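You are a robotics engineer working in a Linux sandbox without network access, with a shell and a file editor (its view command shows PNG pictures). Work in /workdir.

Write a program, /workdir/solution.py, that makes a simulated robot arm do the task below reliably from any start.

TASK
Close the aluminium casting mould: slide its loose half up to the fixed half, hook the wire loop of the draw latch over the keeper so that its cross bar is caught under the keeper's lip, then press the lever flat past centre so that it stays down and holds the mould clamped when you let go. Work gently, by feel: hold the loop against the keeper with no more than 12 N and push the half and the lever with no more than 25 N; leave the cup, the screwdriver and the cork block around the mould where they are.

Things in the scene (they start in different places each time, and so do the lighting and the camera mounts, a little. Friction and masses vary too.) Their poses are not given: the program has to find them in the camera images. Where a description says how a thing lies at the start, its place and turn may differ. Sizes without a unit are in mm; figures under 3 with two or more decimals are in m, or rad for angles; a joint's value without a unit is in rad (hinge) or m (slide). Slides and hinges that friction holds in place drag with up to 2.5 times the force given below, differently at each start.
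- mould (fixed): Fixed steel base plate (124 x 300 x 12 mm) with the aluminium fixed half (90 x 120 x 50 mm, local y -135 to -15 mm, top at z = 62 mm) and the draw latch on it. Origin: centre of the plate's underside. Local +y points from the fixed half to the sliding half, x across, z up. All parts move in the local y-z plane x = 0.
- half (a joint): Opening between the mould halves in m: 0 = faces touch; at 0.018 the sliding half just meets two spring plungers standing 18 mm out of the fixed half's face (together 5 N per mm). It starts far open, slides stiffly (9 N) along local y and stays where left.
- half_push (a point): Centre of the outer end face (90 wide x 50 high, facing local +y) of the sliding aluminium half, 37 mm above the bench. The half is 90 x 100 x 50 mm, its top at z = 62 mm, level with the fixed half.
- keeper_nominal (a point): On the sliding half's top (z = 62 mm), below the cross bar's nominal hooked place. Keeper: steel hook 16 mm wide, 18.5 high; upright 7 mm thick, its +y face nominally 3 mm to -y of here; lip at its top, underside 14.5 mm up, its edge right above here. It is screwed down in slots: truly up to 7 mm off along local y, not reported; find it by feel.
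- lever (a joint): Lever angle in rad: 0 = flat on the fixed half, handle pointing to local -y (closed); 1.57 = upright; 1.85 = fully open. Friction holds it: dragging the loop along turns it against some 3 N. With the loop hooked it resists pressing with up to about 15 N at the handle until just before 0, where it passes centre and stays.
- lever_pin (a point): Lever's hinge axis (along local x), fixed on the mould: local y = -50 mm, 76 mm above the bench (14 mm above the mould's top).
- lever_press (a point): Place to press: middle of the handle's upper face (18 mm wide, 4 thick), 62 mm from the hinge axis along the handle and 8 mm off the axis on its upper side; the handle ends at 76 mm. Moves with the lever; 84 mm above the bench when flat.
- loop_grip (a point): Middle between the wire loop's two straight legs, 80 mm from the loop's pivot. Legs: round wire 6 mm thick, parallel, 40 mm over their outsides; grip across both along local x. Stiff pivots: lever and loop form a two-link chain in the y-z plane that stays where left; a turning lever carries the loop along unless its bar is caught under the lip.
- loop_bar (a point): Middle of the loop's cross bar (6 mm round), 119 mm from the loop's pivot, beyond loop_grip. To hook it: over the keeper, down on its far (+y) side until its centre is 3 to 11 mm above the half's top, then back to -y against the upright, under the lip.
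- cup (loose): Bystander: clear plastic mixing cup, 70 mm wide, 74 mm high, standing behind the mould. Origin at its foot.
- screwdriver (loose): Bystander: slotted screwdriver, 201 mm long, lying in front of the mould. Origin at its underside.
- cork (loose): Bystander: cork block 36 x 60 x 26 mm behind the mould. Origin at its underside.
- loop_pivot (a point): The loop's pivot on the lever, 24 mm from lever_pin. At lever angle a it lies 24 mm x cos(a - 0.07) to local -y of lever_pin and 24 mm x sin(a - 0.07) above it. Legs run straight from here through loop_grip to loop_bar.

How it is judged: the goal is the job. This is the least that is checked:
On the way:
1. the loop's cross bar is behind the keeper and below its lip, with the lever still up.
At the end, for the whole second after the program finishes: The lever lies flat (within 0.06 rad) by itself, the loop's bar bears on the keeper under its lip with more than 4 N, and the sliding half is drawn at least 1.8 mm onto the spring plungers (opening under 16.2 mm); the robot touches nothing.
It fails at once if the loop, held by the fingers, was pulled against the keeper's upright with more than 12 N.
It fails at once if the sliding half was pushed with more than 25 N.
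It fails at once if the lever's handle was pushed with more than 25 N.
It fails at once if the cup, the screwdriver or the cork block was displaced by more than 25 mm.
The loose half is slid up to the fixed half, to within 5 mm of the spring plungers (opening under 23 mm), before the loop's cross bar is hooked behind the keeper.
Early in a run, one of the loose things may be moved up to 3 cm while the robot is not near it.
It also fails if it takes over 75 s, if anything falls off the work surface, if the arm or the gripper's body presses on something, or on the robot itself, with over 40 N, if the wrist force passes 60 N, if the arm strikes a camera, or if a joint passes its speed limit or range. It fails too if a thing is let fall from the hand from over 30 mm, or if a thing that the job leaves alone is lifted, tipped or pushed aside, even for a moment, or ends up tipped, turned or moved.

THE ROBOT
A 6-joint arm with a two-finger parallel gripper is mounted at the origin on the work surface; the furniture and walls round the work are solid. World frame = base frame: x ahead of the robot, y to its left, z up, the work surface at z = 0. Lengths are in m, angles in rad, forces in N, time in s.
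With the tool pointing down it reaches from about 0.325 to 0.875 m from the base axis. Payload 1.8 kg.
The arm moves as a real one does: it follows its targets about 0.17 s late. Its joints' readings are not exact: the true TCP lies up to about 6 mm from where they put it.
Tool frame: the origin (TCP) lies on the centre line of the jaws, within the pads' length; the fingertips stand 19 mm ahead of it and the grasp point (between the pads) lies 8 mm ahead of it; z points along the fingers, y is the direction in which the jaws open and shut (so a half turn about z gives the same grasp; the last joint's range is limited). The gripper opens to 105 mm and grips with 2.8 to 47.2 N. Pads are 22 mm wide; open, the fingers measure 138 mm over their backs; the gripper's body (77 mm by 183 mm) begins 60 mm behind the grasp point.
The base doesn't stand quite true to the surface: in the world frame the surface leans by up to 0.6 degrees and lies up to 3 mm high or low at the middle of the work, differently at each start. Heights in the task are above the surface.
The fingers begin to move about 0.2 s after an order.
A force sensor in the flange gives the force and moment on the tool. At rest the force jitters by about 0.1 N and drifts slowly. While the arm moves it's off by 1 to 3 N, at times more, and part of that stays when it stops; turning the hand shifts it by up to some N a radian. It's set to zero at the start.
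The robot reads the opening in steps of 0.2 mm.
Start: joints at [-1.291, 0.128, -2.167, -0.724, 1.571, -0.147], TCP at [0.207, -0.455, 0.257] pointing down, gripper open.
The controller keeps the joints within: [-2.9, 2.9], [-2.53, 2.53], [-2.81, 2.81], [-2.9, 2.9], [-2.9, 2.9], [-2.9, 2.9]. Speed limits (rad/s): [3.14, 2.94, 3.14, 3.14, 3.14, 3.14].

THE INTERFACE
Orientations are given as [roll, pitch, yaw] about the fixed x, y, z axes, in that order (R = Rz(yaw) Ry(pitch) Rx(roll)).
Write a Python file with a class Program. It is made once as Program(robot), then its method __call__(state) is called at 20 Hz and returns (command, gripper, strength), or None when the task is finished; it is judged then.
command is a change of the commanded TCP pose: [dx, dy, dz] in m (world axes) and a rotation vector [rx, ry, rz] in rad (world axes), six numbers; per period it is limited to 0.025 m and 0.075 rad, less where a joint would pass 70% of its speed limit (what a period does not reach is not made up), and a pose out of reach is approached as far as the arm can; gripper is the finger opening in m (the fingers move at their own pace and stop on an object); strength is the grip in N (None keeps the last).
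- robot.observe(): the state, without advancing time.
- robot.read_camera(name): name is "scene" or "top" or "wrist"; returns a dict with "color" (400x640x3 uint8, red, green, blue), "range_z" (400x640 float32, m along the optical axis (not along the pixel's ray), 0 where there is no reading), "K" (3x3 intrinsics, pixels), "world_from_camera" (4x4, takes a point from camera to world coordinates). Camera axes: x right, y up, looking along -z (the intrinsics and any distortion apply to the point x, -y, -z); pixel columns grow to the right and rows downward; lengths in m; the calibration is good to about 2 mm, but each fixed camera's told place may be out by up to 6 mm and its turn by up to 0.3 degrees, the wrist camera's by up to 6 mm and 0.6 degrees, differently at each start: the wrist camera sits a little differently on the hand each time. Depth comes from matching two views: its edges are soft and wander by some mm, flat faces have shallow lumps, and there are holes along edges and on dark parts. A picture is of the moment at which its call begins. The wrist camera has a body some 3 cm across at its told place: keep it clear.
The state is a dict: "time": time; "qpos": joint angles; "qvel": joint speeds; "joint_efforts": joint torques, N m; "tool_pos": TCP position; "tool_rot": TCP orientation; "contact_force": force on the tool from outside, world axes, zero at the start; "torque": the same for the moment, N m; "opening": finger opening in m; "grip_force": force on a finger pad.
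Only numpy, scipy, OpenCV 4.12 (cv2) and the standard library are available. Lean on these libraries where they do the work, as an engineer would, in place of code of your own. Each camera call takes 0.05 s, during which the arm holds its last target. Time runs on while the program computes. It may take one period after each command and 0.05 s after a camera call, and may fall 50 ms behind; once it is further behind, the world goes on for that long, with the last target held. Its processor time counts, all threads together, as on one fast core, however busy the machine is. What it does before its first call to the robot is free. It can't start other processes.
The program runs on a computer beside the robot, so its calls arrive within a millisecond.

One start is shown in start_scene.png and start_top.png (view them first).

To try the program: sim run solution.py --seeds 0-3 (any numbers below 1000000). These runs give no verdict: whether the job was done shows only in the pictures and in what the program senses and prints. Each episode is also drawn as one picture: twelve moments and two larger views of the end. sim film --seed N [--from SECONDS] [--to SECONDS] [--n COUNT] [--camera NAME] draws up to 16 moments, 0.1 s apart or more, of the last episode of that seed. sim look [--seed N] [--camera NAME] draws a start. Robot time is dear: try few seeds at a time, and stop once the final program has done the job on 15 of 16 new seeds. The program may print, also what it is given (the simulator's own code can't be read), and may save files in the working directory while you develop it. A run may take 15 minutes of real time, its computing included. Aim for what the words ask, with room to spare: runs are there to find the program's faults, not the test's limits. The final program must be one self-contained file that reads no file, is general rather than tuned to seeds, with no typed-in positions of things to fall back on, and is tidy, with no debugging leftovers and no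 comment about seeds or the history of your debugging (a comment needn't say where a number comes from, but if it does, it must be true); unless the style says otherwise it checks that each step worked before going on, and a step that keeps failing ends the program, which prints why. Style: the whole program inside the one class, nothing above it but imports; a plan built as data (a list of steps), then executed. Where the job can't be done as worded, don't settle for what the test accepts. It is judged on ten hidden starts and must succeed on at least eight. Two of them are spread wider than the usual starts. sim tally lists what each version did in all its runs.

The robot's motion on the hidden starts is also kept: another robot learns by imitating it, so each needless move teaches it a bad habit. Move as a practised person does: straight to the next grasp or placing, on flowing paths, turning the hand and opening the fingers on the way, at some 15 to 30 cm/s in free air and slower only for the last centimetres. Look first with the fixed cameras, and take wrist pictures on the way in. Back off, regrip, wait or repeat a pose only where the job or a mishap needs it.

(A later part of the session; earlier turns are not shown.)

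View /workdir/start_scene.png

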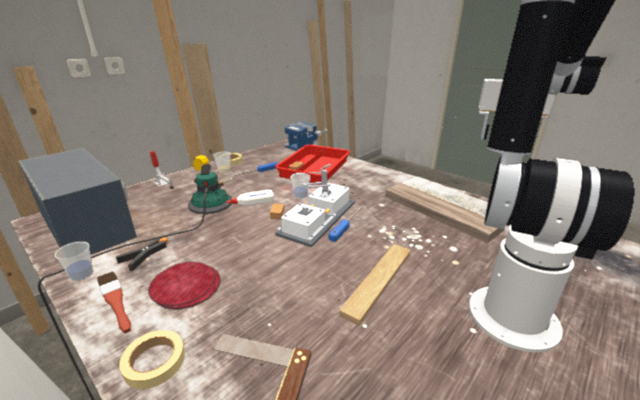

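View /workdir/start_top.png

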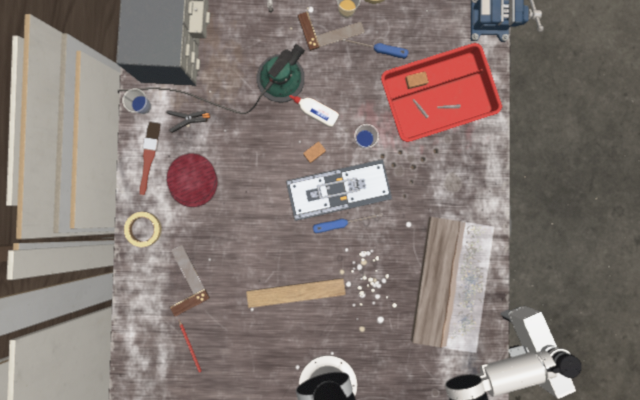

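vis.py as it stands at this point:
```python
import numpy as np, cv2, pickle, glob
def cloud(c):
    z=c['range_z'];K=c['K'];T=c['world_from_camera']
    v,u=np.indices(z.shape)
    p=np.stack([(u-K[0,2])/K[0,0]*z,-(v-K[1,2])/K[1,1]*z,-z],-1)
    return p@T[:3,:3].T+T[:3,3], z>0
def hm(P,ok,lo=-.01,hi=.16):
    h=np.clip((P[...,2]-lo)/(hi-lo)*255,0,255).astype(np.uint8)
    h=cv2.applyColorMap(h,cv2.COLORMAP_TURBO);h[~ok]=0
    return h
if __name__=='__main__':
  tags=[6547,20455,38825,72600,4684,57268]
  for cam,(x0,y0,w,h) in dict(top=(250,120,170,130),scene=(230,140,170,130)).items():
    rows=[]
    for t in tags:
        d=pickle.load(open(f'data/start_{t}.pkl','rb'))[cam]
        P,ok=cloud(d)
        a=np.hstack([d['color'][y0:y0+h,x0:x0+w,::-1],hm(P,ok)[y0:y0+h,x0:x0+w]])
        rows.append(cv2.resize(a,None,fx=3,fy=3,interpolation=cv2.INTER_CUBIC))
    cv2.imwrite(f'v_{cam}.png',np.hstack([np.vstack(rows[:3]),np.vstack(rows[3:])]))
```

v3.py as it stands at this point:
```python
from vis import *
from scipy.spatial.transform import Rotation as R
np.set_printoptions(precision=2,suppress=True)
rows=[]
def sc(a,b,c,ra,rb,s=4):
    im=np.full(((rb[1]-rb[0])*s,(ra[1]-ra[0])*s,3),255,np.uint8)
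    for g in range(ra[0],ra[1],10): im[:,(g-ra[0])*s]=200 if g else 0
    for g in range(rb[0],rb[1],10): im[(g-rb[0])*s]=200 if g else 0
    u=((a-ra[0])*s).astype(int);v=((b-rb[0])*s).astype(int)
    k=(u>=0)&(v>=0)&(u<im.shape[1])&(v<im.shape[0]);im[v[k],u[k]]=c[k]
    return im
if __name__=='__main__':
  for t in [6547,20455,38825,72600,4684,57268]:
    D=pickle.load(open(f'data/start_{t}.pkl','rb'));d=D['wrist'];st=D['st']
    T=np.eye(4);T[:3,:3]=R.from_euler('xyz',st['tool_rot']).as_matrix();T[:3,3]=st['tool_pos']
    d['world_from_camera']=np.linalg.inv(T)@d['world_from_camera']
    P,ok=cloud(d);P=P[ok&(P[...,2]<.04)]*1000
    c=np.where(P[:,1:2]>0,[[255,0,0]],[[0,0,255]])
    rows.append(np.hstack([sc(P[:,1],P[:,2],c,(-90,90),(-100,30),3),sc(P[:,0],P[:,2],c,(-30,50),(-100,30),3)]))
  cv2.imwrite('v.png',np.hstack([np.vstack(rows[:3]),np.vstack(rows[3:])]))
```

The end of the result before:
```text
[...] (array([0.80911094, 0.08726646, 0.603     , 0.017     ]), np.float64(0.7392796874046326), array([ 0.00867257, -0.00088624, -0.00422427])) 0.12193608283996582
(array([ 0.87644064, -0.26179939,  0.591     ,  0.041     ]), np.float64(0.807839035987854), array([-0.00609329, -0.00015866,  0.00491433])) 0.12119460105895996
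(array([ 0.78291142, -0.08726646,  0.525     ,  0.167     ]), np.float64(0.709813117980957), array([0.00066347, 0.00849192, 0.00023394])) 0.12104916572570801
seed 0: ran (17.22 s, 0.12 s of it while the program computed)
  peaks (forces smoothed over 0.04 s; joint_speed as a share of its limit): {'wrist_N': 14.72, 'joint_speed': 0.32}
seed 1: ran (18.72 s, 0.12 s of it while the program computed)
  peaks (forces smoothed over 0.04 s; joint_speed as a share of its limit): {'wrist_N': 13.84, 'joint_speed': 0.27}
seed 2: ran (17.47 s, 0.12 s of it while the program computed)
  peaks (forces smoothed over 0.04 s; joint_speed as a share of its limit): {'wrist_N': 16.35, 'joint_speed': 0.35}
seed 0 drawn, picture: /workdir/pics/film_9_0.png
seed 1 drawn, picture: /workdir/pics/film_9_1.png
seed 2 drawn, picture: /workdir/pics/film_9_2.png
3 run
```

```bash
cd /workdir; cat > v4.py <<'E'
from vis import *
import sys
np.set_printoptions(precision=1,suppress=True,linewidth=200)
D=pickle.load(open(f'data/p1_6547.pkl','rb'))
ims=[c['color'][...,::-1] for s,c in D['pics'][1:]]
ims=ims[:2]+ims[3:]
cv2.imwrite('v.png',np.vstack([np.hstack(ims[i:i+3]) for i in range(0,12,3)]))
M=D['M'].inv();o=D['o']
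for i,(st,p) in enumerate(D['log']):
    if i%3==0: print('%.2f'%st['time'],M.apply(p-o)*1e3,M.apply(st['tool_pos']-o)*1e3,M.apply(st['contact_force']),'%.4f'%st['opening'])
E
python3 v4.py
```

View /workdir/v.png

View /workdir/pics/film_9_0.png

```text
0.00 [-131.  -554.1  256.6] [-131.1 -554.5  256.6] [0. 0. 0.] 0.1053
0.38 [-129.6 -548.   256.4] [-131.1 -554.5  256.6] [ 0.  -0.1  0.2] 0.1053
0.53 [-126.8 -535.4  256. ] [-130.4 -553.9  257.4] [-0.2 -0.5 -1. ] 0.1051
0.68 [-122.5 -516.8  255.5] [-127.9 -542.9  257.3] [-0.9 -0.2  0.1] 0.1049
0.82 [-117.1 -493.   254.8] [-123.8 -525.2  257.1] [-0.4 -0.6  0. ] 0.1049
0.97 [-110.6 -464.7  254. ] [-118.6 -503.4  256.7] [-0.3 -0.6 -0.4] 0.1049
1.12 [-103.3 -432.6  253.1] [-112.5 -477.   256. ] [ 0.3  0.1 -0.1] 0.1049
1.27 [ -95.3 -397.5  252.1] [-105.4 -446.6  255.3] [ 0.5 -0.5  0.1] 0.1049
1.43 [ -86.7 -360.   251. ] [ -97.5 -412.8  254.4] [ 1.3 -0.3 -1.2] 0.1049
1.57 [ -77.8 -320.8  249.8] [ -89.  -376.3  253.5] [ 1.1  0.  -0.1] 0.1049
1.73 [ -68.6 -280.7  248.7] [ -80.1 -337.9  252.6] [ 2.   0.6 -0.6] 0.1049
1.88 [ -59.4 -240.3  247.5] [ -70.9 -298.2  251.5] [ 2.4 -0.4 -0. ] 0.1049
2.02 [ -50.3 -200.5  246.4] [ -61.7 -257.9  250.6] [ 3.1  0.1 -0.8] 0.1049
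2.17 [ -41.5 -161.8  245.3] [ -53.4 -217.6  251.3] [ 2.1 -0.7  0.3] 0.1049
2.33 [ -33.1 -125.   244.2] [ -48.1 -177.7  247.1] [ 3.1  0.  -0.1] 0.1049
2.48 [-25.3 -90.8 243.2] [ -39.6 -140.5  246. ] [ 3.1 -0.7 -0.4] 0.1049
2.62 [-18.2 -59.9 242.3] [ -31.7 -105.5  245. ] [ 4.3 -1.3 -0.2] 0.1049
2.77 [-12.1 -33.  241.5] [-24.5 -73.5 244.1] [ 4.7 -0.5 -1.3] 0.1049
2.98 [ -7.  -10.9 240.9] [-17.6 -41.6 242.8] [ 4.5 -1.5 -0.2] 0.1049
3.12 [ -3.2   5.8 240.4] [-12.5 -20.7 243. ] [ 4.7 -1.  -0.4] 0.1049
3.33 [ -0.8  16.3 240.1] [ -7.    0.3 242.5] [ 5.3 -1.9 -0.3] 0.1049
3.52 [  0.  20. 240.] [ -1.6  13.8 241.8] [ 5.2 -1.1 -0.6] 0.1049
3.67 [  0.  20. 240.] [  0.1  18.3 241.5] [ 4.7 -1.2 -0.3] 0.1049
3.83 [  0.  20. 240.] [  0.7  19.5 241.7] [ 4.6 -1.7 -0.2] 0.1049
3.98 [  0.  20. 240.] [  0.5  19.5 241.4] [ 4.9 -1.6 -0.1] 0.1049
4.17 [  0.   23.3 239.2] [  0.4  19.5 241.1] [ 4.7 -1.3  0. ] 0.1049
4.33 [  0.   39.1 235.5] [  0.2  21.4 240.6] [ 4.6 -1.9 -0.3] 0.1049
4.47 [  0.   64.1 229.6] [ -0.9  32.3 236.8] [ 4.9 -1.2 -0.8] 0.0842
4.62 [  0.   94.4 222.5] [ -0.2  54.1 232.1] [ 5.5 -2.2  0.1] 0.0593
4.83 [  0.  126.1 215. ] [ -0.6  88.4 222.7] [ 4.9 -1.6 -1. ] 0.0561
4.97 [  0.  155.1 208.2] [  0.2 114.1 218.5] [ 5.2 -2.2 -0.1] 0.0561
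5.17 [  0.  177.4 203. ] [ -0.4 149.1 208.8] [ 4.7 -2.6 -0.7] 0.0561
5.33 [  0.  189.1 200.2] [  0.3 168.9 205.6] [ 4.9 -1.3 -0.7] 0.0561
5.47 [  0.  189.9 197.1] [  0.1 184.  201.7] [ 4.8 -1.1 -0. ] 0.0561
5.62 [  0.  189.4 183.7] [  0.3 188.9 199.5] [ 4.3 -1.2  0. ] 0.0561
5.78 [  0.  188.7 162.4] [  4.1 191.4 195. ] [ 5.4 -1.5  1.8] 0.0561
5.92 [  0.  187.8 136.5] [  4.1 191.3 176.4] [ 5.5 -1.1  1.4] 0.0561
6.12 [ -0.  186.9 109.5] [  2.9 190.6 144.8] [ 4.7 -1.2 -0.1] 0.0561
6.28 [ -0.  186.   84.8] [  3.5 191.  124.7] [ 4.4 -1.4  0.8] 0.0561
6.42 [ -0.  185.4  65.7] [  2.7 190.5  98.8] [ 4.2 -1.6 -0.6] 0.0561
6.62 [ -0.  185.   55.7] [  0.8 189.3  72.8] [ 4.4 -1.4  0.3] 0.0561
6.78 [ -0. 185.  55.] [ -0.5 188.4  61.5] [ 4.6 -1.5 -0.1] 0.0561
6.92 [ -0. 185.  55.] [ -0.4 186.2  56.6] [ 4.5 -0.9  0. ] 0.0561
7.08 [ -0. 185.  55.] [  0.5 185.3  56.7] [ 4.8 -1.2  0.1] 0.0561
7.28 [ -0.  183.2  55. ] [  0.6 184.7  56.6] [ 4.9 -0.9 -0.2] 0.0561
7.42 [  0.  181.4  55. ] [  0.4 183.4  56.2] [ 4.7 -1.1 -0.3] 0.0561
7.58 [  0.  179.6  55. ] [  0.3 181.5  55.7] [ 5.1 -0.8 -0.1] 0.0561
7.72 [  0.  177.8  55. ] [  0.1 179.6  55.2] [ 4.8 -1.  -0.2] 0.0561
7.88 [  0. 176.  55.] [ -0.1 177.7  54.7] [ 5.1 -0.6 -0.1] 0.0561
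8.03 [  0.  174.2  55. ] [ -0.3 175.8  54.1] [ 5.1 -1.2 -0. ] 0.0561
8.18 [  0.  172.4  55. ] [ -0.5 173.9  53.7] [ 5.  -0.8  0.1] 0.0561
8.32 [  0.  170.6  55. ] [ -0.5 172.1  53.7] [ 5.1 -1.9  0.2] 0.0561
8.47 [  0.  168.8  55. ] [  0.1 170.7  55.3] [ 4.9 -1.3  0.3] 0.0561
8.62 [  0. 167.  55.] [  0.3 168.9  55.8] [ 5.1 -1.5 -0.3] 0.0561
8.78 [  0.  165.2  55. ] [  0.3 167.2  55.8] [ 5.7 -1.  -0.2] 0.0561
8.93 [  0.  163.4  55. ] [  0.3 165.4  55.8] [ 4.8 -1.2  0.3] 0.0561
9.07 [  0.  161.6  55. ] [  0.3 163.6  55.9] [ 4.9 -1.4  0.1] 0.0561
9.22 [  0.  159.8  55. ] [  0.2 161.9  55.9] [ 4.8 -1.5 -0.2] 0.0561
9.38 [  0. 158.  55.] [  0.2 160.1  55.9] [ 5.2 -0.9  0.1] 0.0561
9.53 [  0.  156.2  55. ] [  0.2 158.3  55.9] [ 5.2 -1.1 -0.3] 0.0561
9.68 [  0.  154.4  55. ] [  0.2 156.5  55.9] [ 4.9 -1.7  0.2] 0.0561
9.82 [  0.  152.6  55. ] [  0.2 154.7  55.9] [ 5.3 -1.3 -0.1] 0.0561
9.97 [  0.  150.8  55. ] [  0.2 152.9  55.9] [ 4.6 -1.4  0.2] 0.0561
10.12 [  0. 149.  55.] [  0.1 152.6  56.1] [ 8.5 11.5 -8.5] 0.0559
10.28 [  0.  147.2  55. ] [  0.1 151.3  56.2] [ 8.5 10.5 -7.6] 0.0559
10.43 [  0.  145.4  55. ] [  0.  149.5  56.1] [ 8.5 11.  -7.4] 0.0559
10.57 [  0.  143.6  55. ] [ -0.  147.7  56.1] [ 7.5 10.8 -7.1] 0.0559
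10.72 [  0.  141.8  55. ] [ -0.1 145.9  56.1] [ 7.4 10.6 -6.9] 0.0559
10.88 [  0. 140.  55.] [ -0.1 144.2  56.1] [ 7.  11.  -6.5] 0.0559
11.03 [  0.  138.2  55. ] [ -0.1 142.4  56.1] [ 6.7 11.1 -6.3] 0.0561
11.18 [  0.  136.4  55. ] [ -0.2 140.6  56.1] [ 5.9 10.7 -6.6] 0.0561
11.32 [  0.  134.6  55. ] [ -0.2 138.8  56.1] [ 5.6 10.8 -6.1] 0.0561
11.47 [  0.  132.8  55. ] [ -0.3 137.   56.1] [ 5.8 11.  -6.3] 0.0561
11.62 [  0. 131.  55.] [ -0.3 135.2  56.1] [ 5.3 10.8 -4.9] 0.0561
11.78 [  0.  129.2  55. ] [ -0.4 133.5  56.1] [ 5.7 11.1 -5.1] 0.0561
11.93 [  0.  127.4  55. ] [ -0.4 131.7  56.1] [ 5.2 10.9 -4.9] 0.0561
12.07 [  0.  126.8  55. ] [ -0.4 130.   56.1] [ 4.9 11.3 -4.9] 0.0561
12.22 [  0.  126.8  55. ] [ -0.5 128.8  56.1] [ 4.2 11.3 -4.6] 0.0561
12.38 [  0.  126.8  55. ] [ -0.5 128.6  56.1] [ 4.4 11.3 -4.9] 0.0561
12.53 [  0.  126.9  55. ] [ -0.5 128.6  56.1] [ 4.5 11.1 -4.7] 0.0561
12.72 [  0.  128.4  55. ] [ -0.5 128.6  56.1] [ 4.4 11.3 -4.5] 0.0561
12.88 [  0.  130.9  55. ] [ -0.5 128.6  56.1] [ 4.3 11.3 -4.5] 0.0561
13.03 [  0.  133.6  55. ] [ -0.5 128.6  56.1] [ 4.8  9.8 -4.4] 0.0561
13.18 [  0.  135.9  55. ] [ -0.4 128.5  56.1] [ 5.   6.2 -3.3] 0.0561
13.32 [  0.  136.8  55. ] [  0.9 129.2  56.5] [ 5.  -2.  -0.2] 0.0561
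13.47 [  0.  136.5  61.7] [  1.3 133.2  57.3] [ 4.5 -1.4  0.2] 0.0561
13.62 [  0.  135.7  79.2] [ -0.9 134.4  57.3] [ 4.8 -1.7 -1.2] 0.0561
13.78 [  0.  134.6 104. ] [ -0.3 135.   71.3] [ 4.8 -1.5  0.2] 0.0561
13.93 [  0.  133.4 132.5] [  0.  135.2  94.6] [ 4.9 -2.1  0. ] 0.0561
14.07 [  0.  132.2 161. ] [ -1.1 134.6 121.3] [ 5.2 -0.8  0.5] 0.0561
14.22 [  0.  131.1 185.8] [ -1.4 134.5 150.3] [ 5.  -0.6 -0.2] 0.0561
14.43 [  0.  130.3 203.3] [ -1.8 134.3 184.9] [ 4.6 -1.4  0. ] 0.0561
14.57 [  0. 130. 210.] [ -2.5 133.9 199.3] [ 5.  -1.5  0.1] 0.0561
14.72 [  0.  123.5 210. ] [ -2.3 133.5 209.2] [ 4.7 -1.4  0.3] 0.0561
14.88 [  0.  107.9 210. ] [  0.5 128.4 212.1] [ 4.9 -1.3 -0.6] 0.0561
15.07 [  0.   88.5 210. ] [  0.7 108.8 210.7] [ 4.6 -1.3  0.3] 0.0561
15.22 [  0.   70.9 210. ] [  0.6  94.2 210.9] [ 4.9 -0.5  0.3] 0.0561
15.38 [  0.   60.8 210. ] [  0.4  76.8 210.9] [ 5.4 -1.7  0.1] 0.0561
15.53 [  0.  60. 210.] [  0.6  64.  211.3] [ 4.7 -1.8 -0.3] 0.0561
15.68 [  0.  60. 210.] [  0.5  59.9 211.1] [ 5.7 -1.1  0.1] 0.0561
15.82 [  0.  60. 210.] [  0.3  59.6 210.9] [ 5.1 -0.9 -0.3] 0.0561
```

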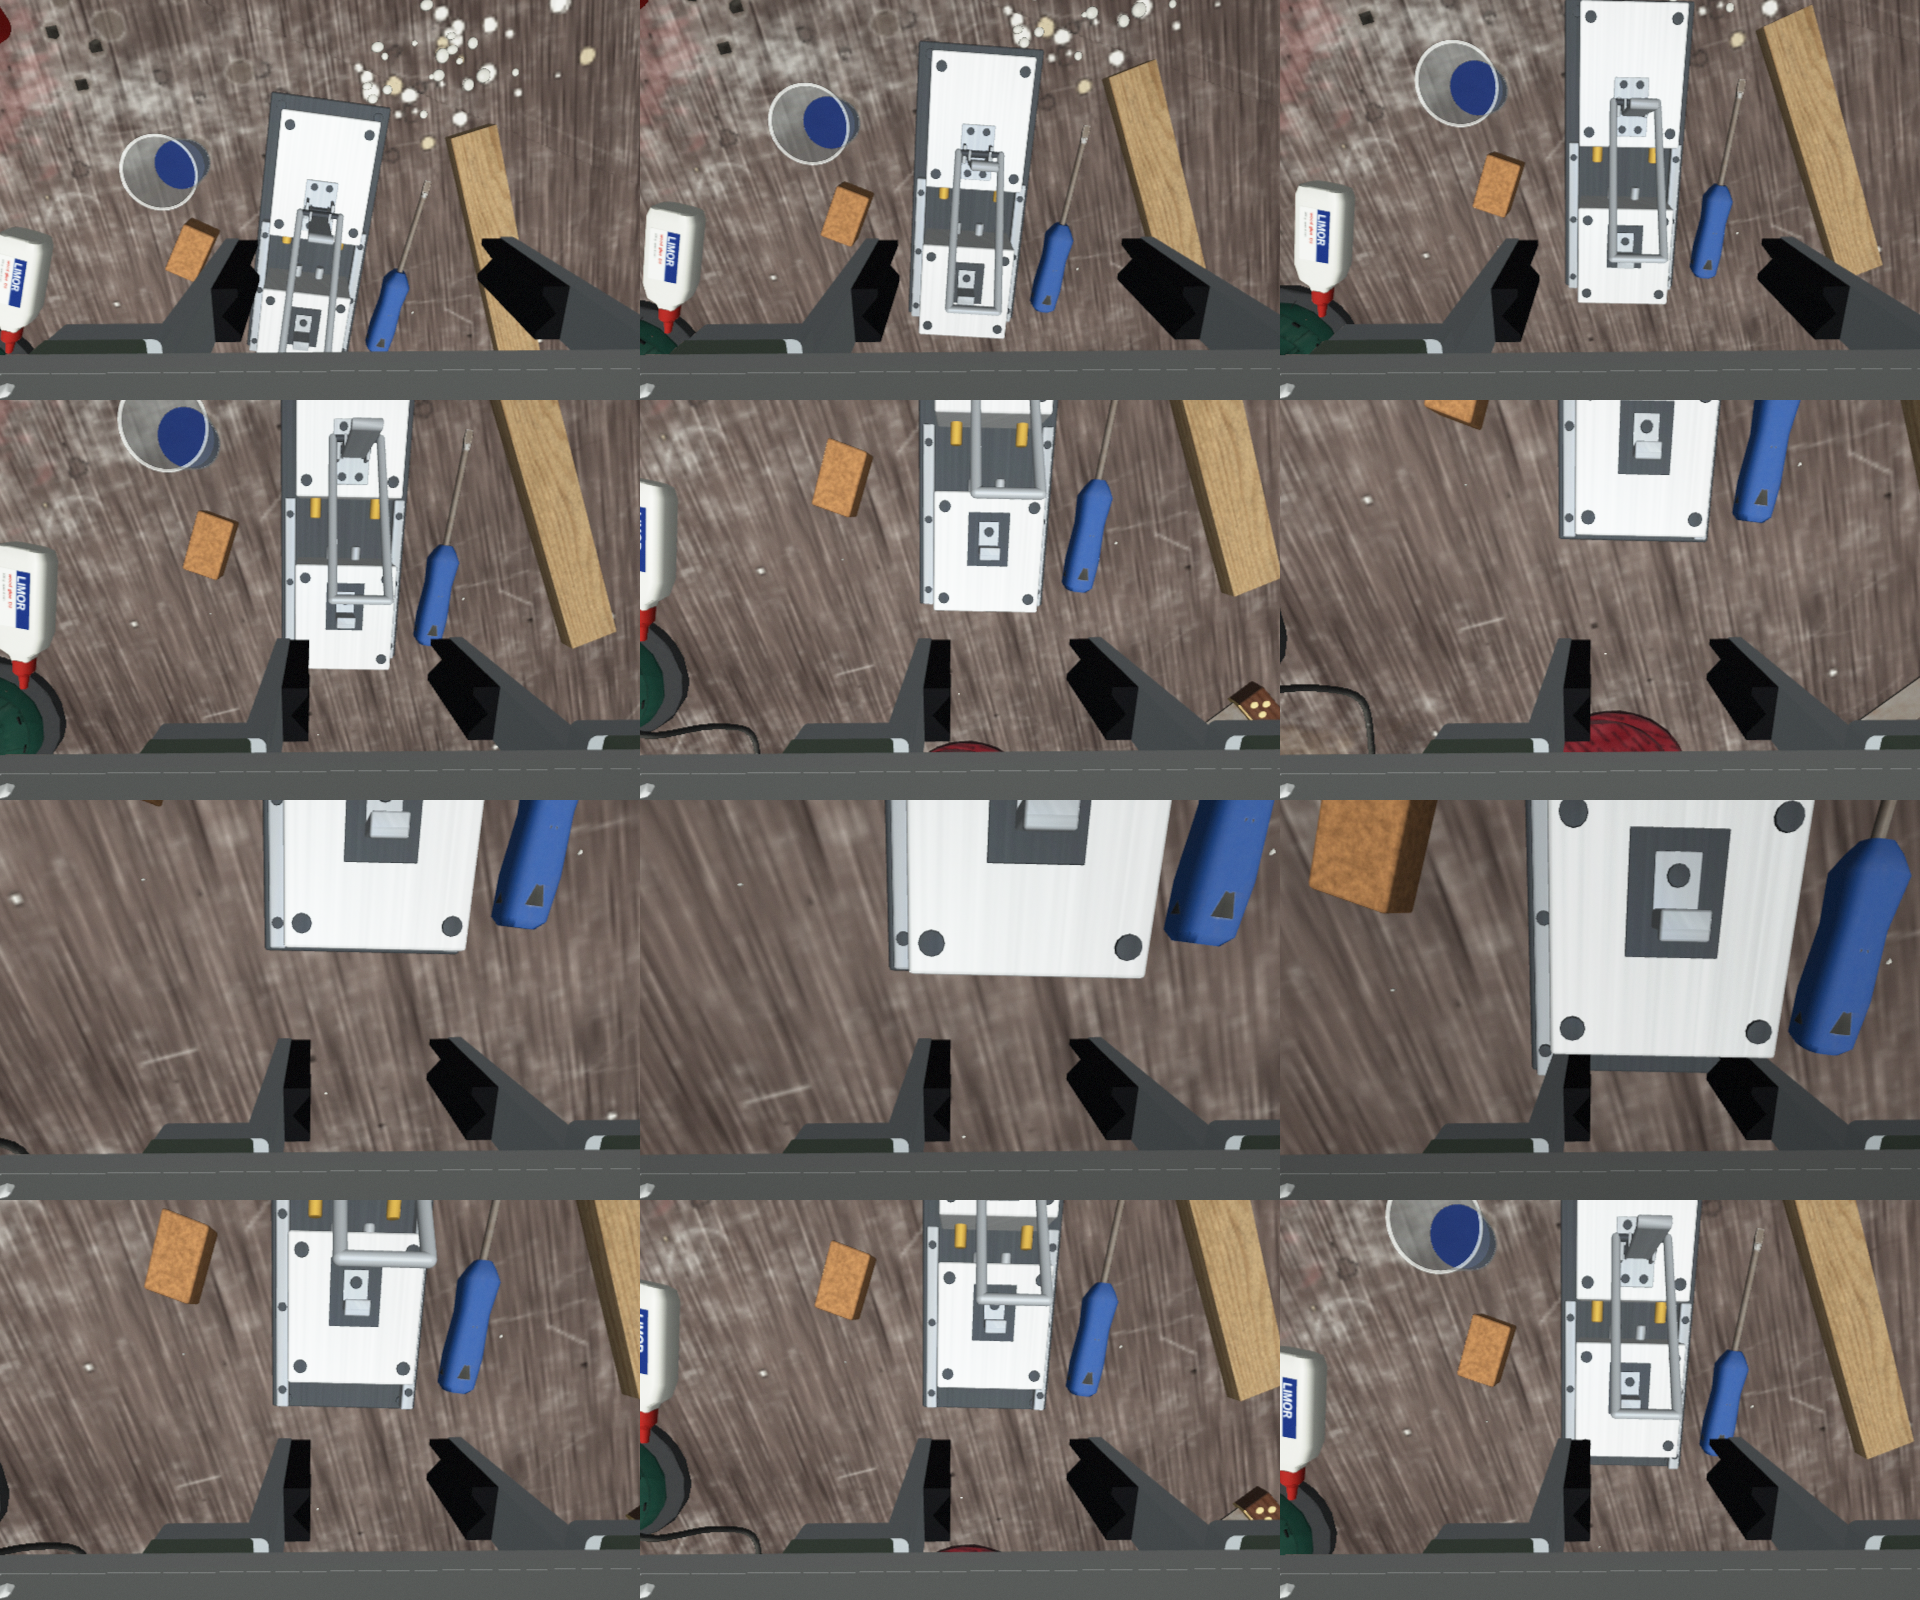

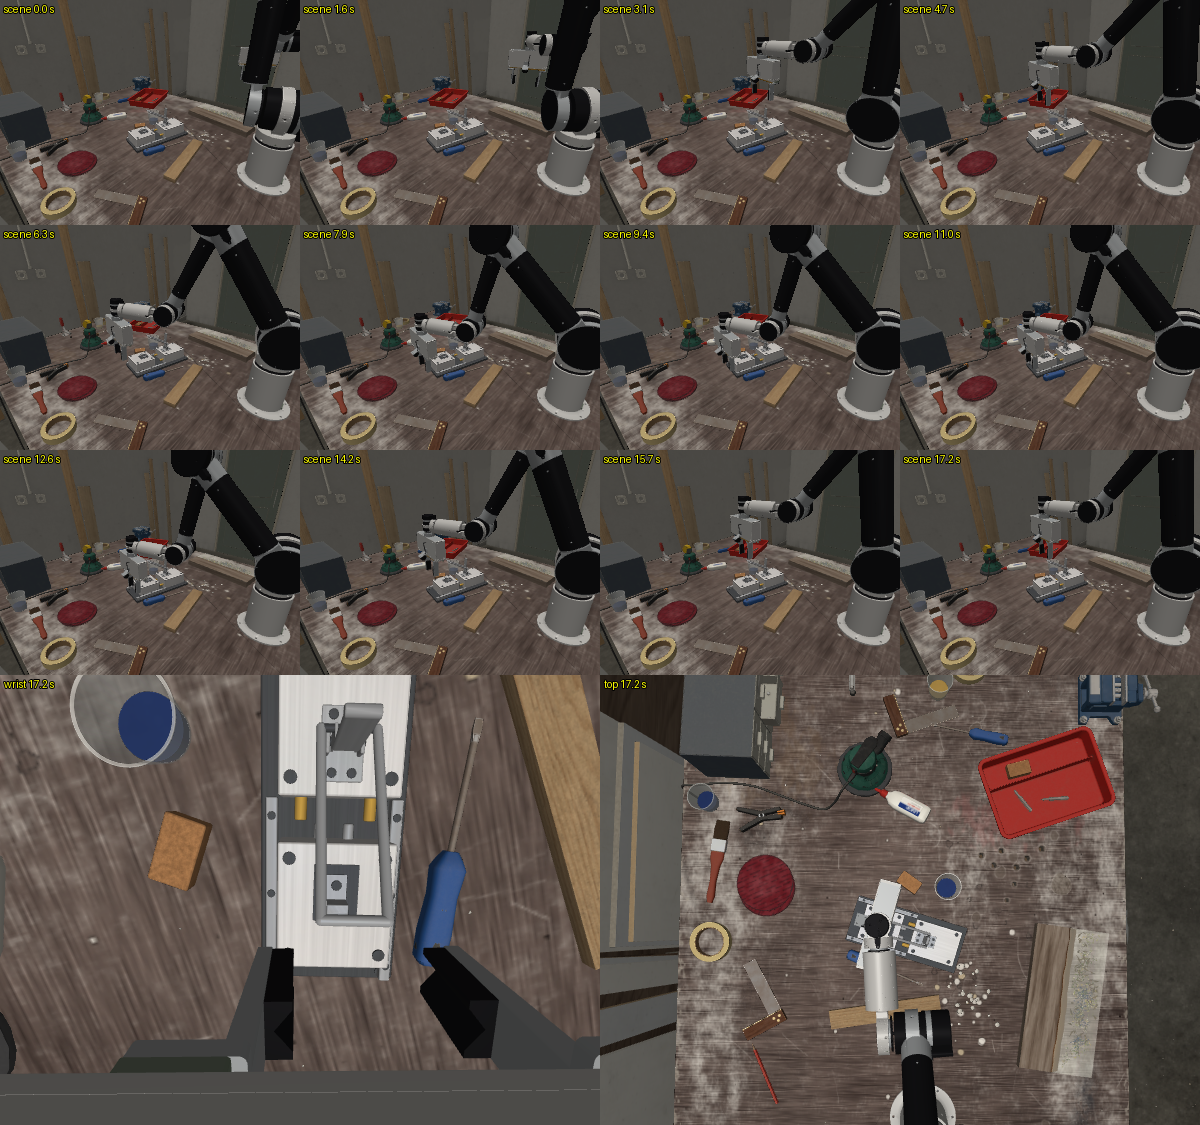

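```bash
cd /workdir; cat > v5.py <<'E'
from vis import *
from v3 import sc
np.set_printoptions(precision=1,suppress=True,linewidth=200)
rows=[]
for t in [6547,20455,38825]:
    D=pickle.load(open(f'data/p1_{t}.pkl','rb'))
    M=D['M'].inv();o=D['o']
    F=np.array([M.apply(st['contact_force']) for st,p in D['log']])
    k=np.argmax(F[:,1]>5)
    for i in list(range(k-4,k+8))+list(range(k+8,k+70,4)):
        st,p=D['log'][i]
        print('%.2f'%st['time'],M.apply(p-o)*1e3,M.apply(st['tool_pos']-o)*1e3,F[i]-F[k-15:k-4].mean(0),st['joint_efforts'],st['qvel']*1e3)
    print()
    c=D['pics'][3][1];P,ok=cloud(c);Q=M.apply(P[ok]-o)*1e3;col=c['color'][ok][:,::-1]//2
    k=abs(Q[:,0])<30
    rows.append(np.hstack([c['color'][:,160:480,::-1],hm(P,ok,0,.2)[:,160:480],sc(Q[k,1],-Q[k,2],col[k],(-160,160),(-200,0),2),sc(Q[Q[:,2]>90,1],Q[Q[:,2]>90,0],col[Q[:,2]>90],(-100,100),(-100,100),2)]))
cv2.imwrite('v.png',np.vstack(rows))
E
python3 v5.py
```

View /workdir/v.png

```text
9.82 [  0.  152.6  55. ] [  0.2 154.7  55.9] [ 0.3 -0.2 -0.2] [-11.7 -43.6  -1.7  -6.1   0.3  -0.8] [-17.9  -1.2 -23.3 -19.3   1.7 -22.1]
9.88 [  0. 152.  55.] [  0.2 154.1  55.9] [-0.1  0.1 -0. ] [-11.8 -43.4  -1.7  -6.1   0.4  -0.7] [-19.9  -6.6 -22.4 -15.7   2.2 -18.1]
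9.93 [  0.  151.4  55. ] [  0.2 153.5  55.9] [ 0.3  0.  -0.1] [-11.7 -43.5  -1.7  -6.1   0.3  -0.7] [-22.3  -5.1 -23.5 -17.4  -2.4 -20.4]
9.97 [  0.  150.8  55. ] [  0.2 152.9  55.9] [-0.4 -0.2  0.1] [-11.7 -43.5  -1.7  -6.2   0.4  -0.7] [-19.9  -2.7 -23.2 -17.3   3.9 -19.7]
10.03 [  0.  150.2  55. ] [  0.2 152.7  56. ] [ 1.2  6.3 -4.8] [-13.6 -44.1  -2.7  -5.9  -0.1  -1.1] [-11.1  -1.1 -16.4 -23.4  27.6   4.8]
10.07 [  0.  149.6  55. ] [  0.2 152.7  56.1] [ 2.4  9.6 -6.6] [-14.9 -45.   -3.5  -5.8  -0.5  -1.1] [ -8.4  -0.4 -10.4 -22.4  30.8  -7.7]
10.12 [  0. 149.  55.] [  0.1 152.6  56.1] [ 3.4 12.7 -8.6] [-16.  -45.8  -4.1  -5.6  -0.8  -1.1] [ -8.3  -0.6 -15.3 -21.1  14.4 -16.2]
10.18 [  0.  148.4  55. ] [  0.1 152.3  56.2] [ 3.5 12.1 -7.7] [-16.3 -46.1  -4.1  -5.6  -0.9  -1.1] [-14.7  -0.3 -16.8 -20.3   2.1 -25.5]
10.22 [  0.  147.8  55. ] [  0.1 151.9  56.2] [ 3.  12.2 -7.5] [-16.1 -45.8  -4.2  -5.5  -0.8  -1.2] [-14.1  -3.2 -23.3 -16.5  -1.2 -21.2]
10.28 [  0.  147.2  55. ] [  0.1 151.3  56.2] [ 3.4 11.6 -7.7] [-16.  -45.6  -4.1  -5.6  -0.8  -1.1] [-18.3  -2.4 -23.3 -21.9  -0.8 -18.2]
10.32 [  0.  146.6  55. ] [  0.  150.7  56.2] [ 3.3 12.1 -7.5] [-15.9 -45.6  -4.1  -5.7  -0.8  -1.2] [-20.3  -7.7 -23.8 -18.   -1.6 -15.6]
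10.38 [  0. 146.  55.] [  0.  150.1  56.1] [ 3.3 12.  -7.5] [-16.  -45.5  -4.1  -5.7  -0.8  -1.2] [-20.1  -4.1 -19.6 -15.2  -4.6 -18.5]
10.43 [  0.  145.4  55. ] [  0.  149.5  56.1] [ 3.4 12.1 -7.5] [-15.9 -45.5  -4.1  -5.6  -0.8  -1.2] [-21.4  -3.7 -23.4 -19.5   1.5 -21.7]
10.62 [  0. 143.  55.] [ -0.  147.1  56.2] [ 2.6 12.1 -7. ] [-16.2 -45.3  -4.   -5.7  -0.8  -1.1] [-20.   -3.5 -20.7 -19.7   1.6 -19.3]
10.82 [  0.  140.6  55. ] [ -0.1 144.7  56.2] [ 2.2 11.7 -6.8] [-16.3 -45.1  -3.9  -5.7  -0.8  -1.1] [-18.6  -5.5 -21.2 -14.7  -0.5 -19.1]
11.03 [  0.  138.2  55. ] [ -0.1 142.4  56.1] [ 1.7 12.2 -6.4] [-16.5 -44.9  -3.8  -5.7  -0.9  -1.1] [-19.5  -5.1 -23.6 -14.5  -2.8 -17.2]
11.22 [  0.  135.8  55. ] [ -0.2 140.   56.1] [ 1.4 12.1 -6.2] [-16.5 -44.6  -3.7  -5.7  -0.8  -1.2] [-20.6  -4.9 -24.  -15.9   1.7 -17.5]
11.43 [  0.  133.4  55. ] [ -0.3 137.6  56.1] [ 1.  11.9 -6.1] [-16.8 -44.5  -3.7  -5.7  -0.9  -1.2] [-19.7  -1.7 -22.6 -18.2  -1.4 -19.3]
11.62 [  0. 131.  55.] [ -0.3 135.2  56.1] [ 0.2 11.9 -5. ] [-16.9 -44.3  -3.5  -5.9  -1.   -1.2] [-21.2  -4.9 -22.3 -18.6   8.  -26.8]
11.82 [  0.  128.6  55. ] [ -0.4 132.9  56.1] [ 0.5 12.2 -5. ] [-16.9 -44.2  -3.6  -5.8  -1.1  -1.2] [-19.7  -7.3 -22.8 -14.7   2.5 -21.9]
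12.03 [  0.  126.8  55. ] [ -0.4 130.6  56.1] [-0.  11.8 -5.3] [-17.1 -44.1  -3.5  -5.9  -1.   -1.3] [-19.9  -2.2 -20.8 -17.9   0.4 -20.5]
12.22 [  0.  126.8  55. ] [ -0.5 128.8  56.1] [-0.9 12.4 -4.7] [-16.6 -43.7  -3.2  -5.8  -1.   -1.3] [-5.1 -0.6 -3.9 -3.9  0.3 -6.2]
12.43 [  0.  126.8  55. ] [ -0.5 128.6  56. ] [-0.4 12.5 -5. ] [-17.  -43.9  -3.4  -5.8  -1.1  -1.2] [ 2.5 -1.1  0.9 -4.9  3.  -1.2]
12.68 [  0.  127.7  55. ] [ -0.5 128.6  56.1] [-0.5 12.2 -4.7] [-16.6 -43.8  -3.2  -5.8  -1.1  -1.2] [-1.6 -1.1 -0.5 -0.1  3.3  0.3]
12.88 [  0.  130.9  55. ] [ -0.5 128.6  56.1] [-0.7 12.5 -4.5] [-10.1 -41.8   1.   -4.8  -1.1  -0.6] [-1.8  1.4  1.2 -2.1 -2.2 -1.6]
13.07 [  0.  134.5  55. ] [ -0.5 128.5  56.1] [-0.  10.  -4.4] [  1.7 -38.1   9.7  -2.6  -1.    0.3] [-1.4  2.7  3.5 -0.1 -6.5 25.5]
13.28 [  0.  136.7  55. ] [  0.4 128.5  56.4] [-0.2 -0.2 -0.5] [ 14.3 -33.3  15.3  -0.2  -0.8   0.7] [  6.2  -2.7  45.2  46.3 -37.2  40.5]
13.47 [  0.  136.5  61.7] [  1.3 133.2  57.3] [-0.5 -0.3  0.1] [ 11.  -31.2  13.8  -0.5  -0.9   0.7] [37.9 -0.4 32.  39.3 -5.7 15.5]

11.32 [ -0.  134.6  55. ] [  0.  136.5  55.9] [ 0.2 -0.2 -0.1] [-11.7 -41.3  -2.7  -6.1   0.3  -0.7] [-22.5  -1.3  -8.6  -6.1   2.  -21.6]
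11.38 [ -0. 134.  55.] [  0.  135.9  55.9] [ 0.5 -0.1  0.2] [-11.8 -41.3  -2.7  -6.1   0.3  -0.6] [-26.2  -0.2  -7.1  -7.    1.9 -21.9]
11.43 [ -0.  133.4  55. ] [  0.  135.3  55.9] [ 0.3 -0.  -0.2] [-11.7 -41.4  -2.7  -6.1   0.3  -0.7] [-24.4  -0.9  -5.2  -1.5   1.5 -26.8]
11.47 [ -0.  132.8  55. ] [  0.  134.8  55.9] [-0.1  2.  -0. ] [-11.9 -41.3  -2.8  -6.1   0.3  -0.6] [-15.6   1.5  -3.6  -5.6  23.5 -52.9]
11.53 [ -0.  132.2  55. ] [ -0.  134.7  55.9] [ 0.5  5.5 -0.7] [-14.5 -41.3  -2.9  -6.1  -0.3  -0.5] [-11.2   0.7  -3.6  -8.3  19.5 -26.6]
11.57 [ -0.  131.6  55. ] [ -0.  134.7  56. ] [ 1.2  7.4 -1.1] [-16.1 -41.5  -3.1  -6.1  -0.6  -0.4] [-12.    1.3  -4.7  -6.   19.  -28.9]
11.62 [ -0. 131.  55.] [ -0.  134.6  56. ] [ 1.3  9.4 -1.6] [-17.1 -41.6  -3.3  -6.   -1.   -0.3] [-14.3   0.2  -7.   -6.7  20.7 -31. ]
11.68 [ -0.  130.4  55. ] [ -0.1 134.5  56. ] [ 1.8 11.1 -1.6] [-18.3 -41.7  -3.4  -6.1  -1.4  -0.2] [-11.8   2.6  -9.2  -7.9  20.3 -26.8]
11.72 [ -0.  129.8  55. ] [ -0.1 134.3  56. ] [ 1.9 11.9 -1.9] [-19.  -41.7  -3.5  -6.1  -1.4  -0.2] [-15.7   2.7  -4.3  -8.2  -3.1 -24.4]
11.78 [ -0.  129.2  55. ] [ -0.1 133.9  56. ] [ 2.4 12.2 -2.3] [-18.9 -41.8  -3.5  -6.1  -1.5  -0.2] [-18.6   2.3  -7.4  -3.2  -2.3 -26. ]
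11.82 [ -0.  128.6  55. ] [ -0.1 133.3  56. ] [ 2.2 11.9 -2.2] [-18.7 -41.8  -3.6  -6.   -1.4  -0.2] [-19.9   0.8  -8.1  -5.8  -3.  -25.5]
11.88 [ -0. 128.  55.] [ -0.  132.8  56. ] [ 2.2 11.9 -2.1] [-18.6 -41.7  -3.6  -6.   -1.5  -0.2] [-22.4   1.3  -6.2  -1.3  -0.2 -28.2]
11.93 [ -0.  127.4  55. ] [ -0.1 132.2  56. ] [ 2.4 11.8 -2. ] [-18.7 -41.9  -3.6  -6.   -1.5  -0.2] [-20.5   1.7 -12.   -5.2  -1.  -23.2]
12.12 [ -0. 125.  55.] [ -0.  129.8  56. ] [ 2.9 11.7 -2.5] [-18.6 -41.8  -3.6  -6.   -1.5  -0.2] [-24.3  -0.5  -3.9  -4.9   0.3 -22.9]
12.32 [ -0.  122.6  55. ] [ -0.  127.4  56. ] [ 3.  11.9 -2.3] [-18.5 -41.8  -3.7  -6.1  -1.5  -0.3] [-24.3   0.5  -8.2  -3.    0.2 -19.5]
12.53 [ -0.  120.2  55. ] [  0. 125.  56.] [ 2.7 12.  -2. ] [-18.5 -41.8  -3.7  -6.   -1.4  -0.2] [-21.6   4.1 -10.8  -3.7  -0.  -24. ]
12.72 [ -0.  117.8  55. ] [  0.  122.6  56. ] [ 2.8 12.1 -2.3] [-18.5 -41.9  -3.8  -6.   -1.5  -0.3] [-24.1  -0.3  -5.4  -3.4  -0.4 -23.1]
12.93 [ -0.  115.4  55. ] [  0.  120.2  56. ] [ 3.4 11.9 -2.4] [-18.5 -42.   -3.7  -5.9  -1.5  -0.2] [-23.8   0.9  -6.1  -6.3  -0.5 -23.4]
13.12 [ -0. 113.  55.] [  0.1 117.8  56. ] [ 3.7 12.3 -2.4] [-18.5 -41.8  -3.8  -6.   -1.5  -0.3] [-23.7  -4.4  -6.   -5.9  -0.4 -22.8]
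13.32 [ -0.  110.6  55. ] [  0.1 115.4  56. ] [ 3.9 12.3 -3. ] [-18.6 -41.9  -3.9  -6.   -1.5  -0.2] [-23.6  -0.9  -6.   -3.   -0.8 -25.3]
13.53 [ -0.  108.8  55. ] [  0.1 113.   56. ] [ 3.9 12.2 -3.2] [-18.5 -41.8  -3.9  -6.   -1.6  -0.2] [-20.   -0.9  -5.3  -4.4  -1.5 -24.7]
13.72 [ -0.  108.8  55. ] [  0.1 111.2  56. ] [ 3.8 12.1 -3.2] [-17.9 -41.9  -3.8  -6.1  -1.5  -0.2] [-7.3 -0.5 -3.7  1.8  0.8 -6.3]
13.93 [ -0.  108.8  55. ] [  0.1 111.   56. ] [ 3.9 12.4 -3.4] [-18.2 -41.8  -3.9  -6.   -1.6  -0.3] [-3.3  0.8 -2.8  3.3  0.5  2. ]
14.18 [ -0.  109.7  55. ] [  0.1 111.   56. ] [ 3.9 12.2 -3.2] [-17.7 -41.9  -3.8  -6.1  -1.5  -0.2] [2.6 1.3 0.1 0.3 3.3 0.8]
14.38 [ -0.  112.9  55. ] [  0.1 111.   56. ] [ 3.9 12.3 -3.1] [-10.3 -41.6  -2.8  -5.7  -1.5   0.7] [ 0.6  2.6 -0.5  0.1 -2.4 -0.9]
14.57 [ -0.  116.5  55. ] [  0.1 111.   56. ] [ 5.2 12.3 -3.9] [  3.7 -40.9  -0.5  -5.1  -1.5   1.2] [-0.7  2.8  0.4  0.5  1.2 34.3]
14.78 [ -0.  118.7  55. ] [  0.  111.3  56. ] [ 1.3  1.2 -0.4] [ 12.1 -40.3   2.3  -4.2  -1.2   0.9] [ 12.7  -3.4  -2.4   1.2 -27.4  54.5]
14.97 [ -0.  119.3  61.7] [ -0.6 114.9  56. ] [ 0.  -0.5  0.2] [ 11.2 -45.6   7.6  -1.8  -0.9   0.7] [44.3 -2.  -0.7 -2.4 -8.  17.3]

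10.07 [  0.  149.6  55. ] [  0.2 151.7  55.9] [ 0.  -0.1 -0.3] [-11.7 -47.7   0.3  -6.2   0.2  -0.7] [-16.2  -9.6 -26.7 -16.1  -1.9 -14.6]
10.12 [  0. 149.  55.] [  0.2 151.1  55.9] [ 0.3 -0.1  0.1] [-11.8 -47.7   0.4  -6.1   0.2  -0.6] [-12.9  -9.1 -24.8 -18.9   0.6 -18.2]
10.18 [  0.  148.4  55. ] [  0.2 150.5  55.9] [ 0.1  0.5 -0.1] [-11.7 -47.7   0.3  -6.1   0.2  -0.7] [-19.1 -11.3 -28.5 -23.9  -1.9 -19.8]
10.22 [  0.  147.8  55. ] [  0.2 149.9  55.9] [ 0.3  1.4 -0.6] [-11.7 -47.6   0.3  -6.1   0.2  -0.6] [-11.4  -7.6 -26.3 -24.5  14.1 -71.8]
10.28 [  0.  147.2  55. ] [  0.2 149.7  56. ] [ 2.4  7.3 -4.9] [-14.4 -48.4  -0.7  -5.9  -0.1  -0.5] [ -5.4  -4.4 -19.2 -23.1  15.3 -21. ]
10.32 [  0.  146.6  55. ] [  0.1 149.7  56.1] [ 4.8  9.4 -7. ] [-15.3 -49.7  -1.4  -5.7  -0.4  -0.4] [ -7.4  -1.8 -14.7 -27.2  19.1 -24.3]
10.38 [  0. 146.  55.] [  0.  149.6  56.2] [ 5.6 12.  -8.1] [-16.  -50.4  -2.2  -5.6  -0.6  -0.4] [ -7.8   2.1 -14.3 -21.2  20.8 -25.3]
10.43 [  0.  145.4  55. ] [ -0.  149.4  56.2] [ 6.1 12.5 -8.4] [-16.6 -50.8  -2.5  -5.5  -0.8  -0.3] [ -8.3  -3.1 -21.  -19.1  -5.8 -17.1]
10.47 [  0.  144.8  55. ] [ -0.1 149.   56.2] [ 6.1 12.3 -8.6] [-16.2 -50.8  -2.5  -5.4  -0.8  -0.3] [-15.   -6.8 -23.8 -19.4  -1.4 -14.1]
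10.53 [  0.  144.2  55. ] [ -0.1 148.4  56.2] [ 6.3 12.5 -8.7] [-16.1 -50.5  -2.4  -5.5  -0.7  -0.3] [-16.1  -5.8 -25.3 -17.9  -0.2 -17.2]
10.57 [  0.  143.6  55. ] [ -0.1 147.8  56.2] [ 6.4 12.4 -8.1] [-16.1 -50.3  -2.5  -5.5  -0.8  -0.2] [-14.4  -8.9 -27.8 -19.8   0.4 -16.2]
10.62 [  0. 143.  55.] [ -0.1 147.2  56.2] [ 6.6 12.5 -8.3] [-16.1 -50.3  -2.5  -5.4  -0.7  -0.3] [-17.8  -9.4 -27.9 -17.4   1.2 -16. ]
10.68 [  0.  142.4  55. ] [ -0.1 146.6  56.2] [ 6.7 12.9 -8.2] [-16.1 -50.2  -2.4  -5.5  -0.8  -0.2] [-12.   -6.6 -27.2 -17.1  -0.  -20.2]
10.88 [  0. 140.  55.] [ -0.  144.2  56.2] [ 6.4 12.1 -8.4] [-16.  -50.2  -2.5  -5.5  -0.7  -0.3] [-18.1  -6.9 -24.7 -18.6   1.9 -12.2]
11.07 [  0.  137.6  55. ] [ -0.  141.8  56.3] [ 6.9 12.5 -8. ] [-16.2 -50.1  -2.6  -5.4  -0.8  -0.3] [-16.4  -6.6 -26.8 -13.2   0.1 -15.6]
11.28 [  0.  135.2  55. ] [ -0.  139.4  56.3] [ 6.3 12.7 -7.5] [-16.1 -49.9  -2.6  -5.5  -0.7  -0.2] [-17.   -9.2 -24.9 -24.2   3.  -17.2]
11.47 [  0.  132.8  55. ] [  0.  137.   56.3] [ 6.4 11.9 -8. ] [-16.  -49.9  -2.7  -5.5  -0.7  -0.3] [-18.   -7.2 -25.3 -19.9  -0.7 -17.6]
11.68 [  0.  130.4  55. ] [  0.  134.6  56.3] [ 6.3 12.  -8.2] [-16.  -49.9  -2.8  -5.4  -0.7  -0.3] [-14.1  -6.8 -27.8 -19.9   1.5 -18.3]
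11.88 [  0. 128.  55.] [  0.1 132.2  56.3] [ 7.3 12.6 -8. ] [-16.  -49.8  -2.9  -5.5  -0.8  -0.2] [-21.1  -8.7 -25.6 -18.3  -0.5 -13.5]
12.07 [  0.  125.6  55. ] [  0.1 129.8  56.3] [ 7.1 12.4 -8.6] [-16.  -49.7  -2.8  -5.4  -0.8  -0.2] [-17.7  -7.6 -21.3 -14.9   1.8 -11.5]
12.28 [  0.  123.8  55. ] [  0.1 127.5  56.3] [ 6.9 12.1 -8.1] [-16.1 -49.5  -2.8  -5.5  -0.8  -0.2] [-15.5  -7.6 -24.9 -19.3   1.  -15.3]
12.47 [  0.  123.8  55. ] [  0.1 125.7  56.3] [ 6.5 12.1 -8.1] [-15.7 -48.9  -2.6  -5.5  -0.8  -0.2] [-2.7  0.1 -2.2 -7.4 -2.4 -3.9]
12.68 [  0.  123.8  55. ] [  0.1 125.5  56.4] [ 6.7 12.3 -8. ] [-15.8 -49.2  -2.6  -5.4  -0.8  -0.3] [ 0.  -1.9 -1.8 -3.8 -0.5 -1.8]
12.93 [  0.  124.7  55. ] [  0.1 125.5  56.4] [ 6.7 12.3 -7.9] [-15.6 -49.1  -2.5  -5.5  -0.8  -0.3] [-2.1  2.8 -0.1 -0.7  1.9 -3.8]
13.12 [  0.  127.9  55. ] [  0.1 125.5  56.4] [ 6.7 12.6 -7.9] [-10.2 -45.6   2.2  -4.5  -0.7   0.4] [-0.6  0.1 -0.9  1.8 -3.5  1.7]
13.32 [  0.  131.5  55. ] [  0.1 125.5  56.3] [ 7.1 12.  -8.1] [ -0.3 -38.9  12.3  -2.2  -0.7   1.2] [-0.5 -0.7  0.8 -1.7 -0.1 25.1]
13.53 [  0.  133.7  55. ] [  0.5 125.7  56.5] [-3.2  6.4 -2.4] [  9.  -32.3  17.7  -1.2  -0.7   0.8] [ -4.5  -0.6  28.3  26.9 -11.2  27.8]
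13.72 [  0.  133.6  61.7] [  2.5 128.4  58.2] [-0.  -0.2 -0.4] [ 11.9 -25.4  16.2  -0.5  -0.8   0.8] [40.2 -0.7 48.2 48.7 -2.3 17.2]
```

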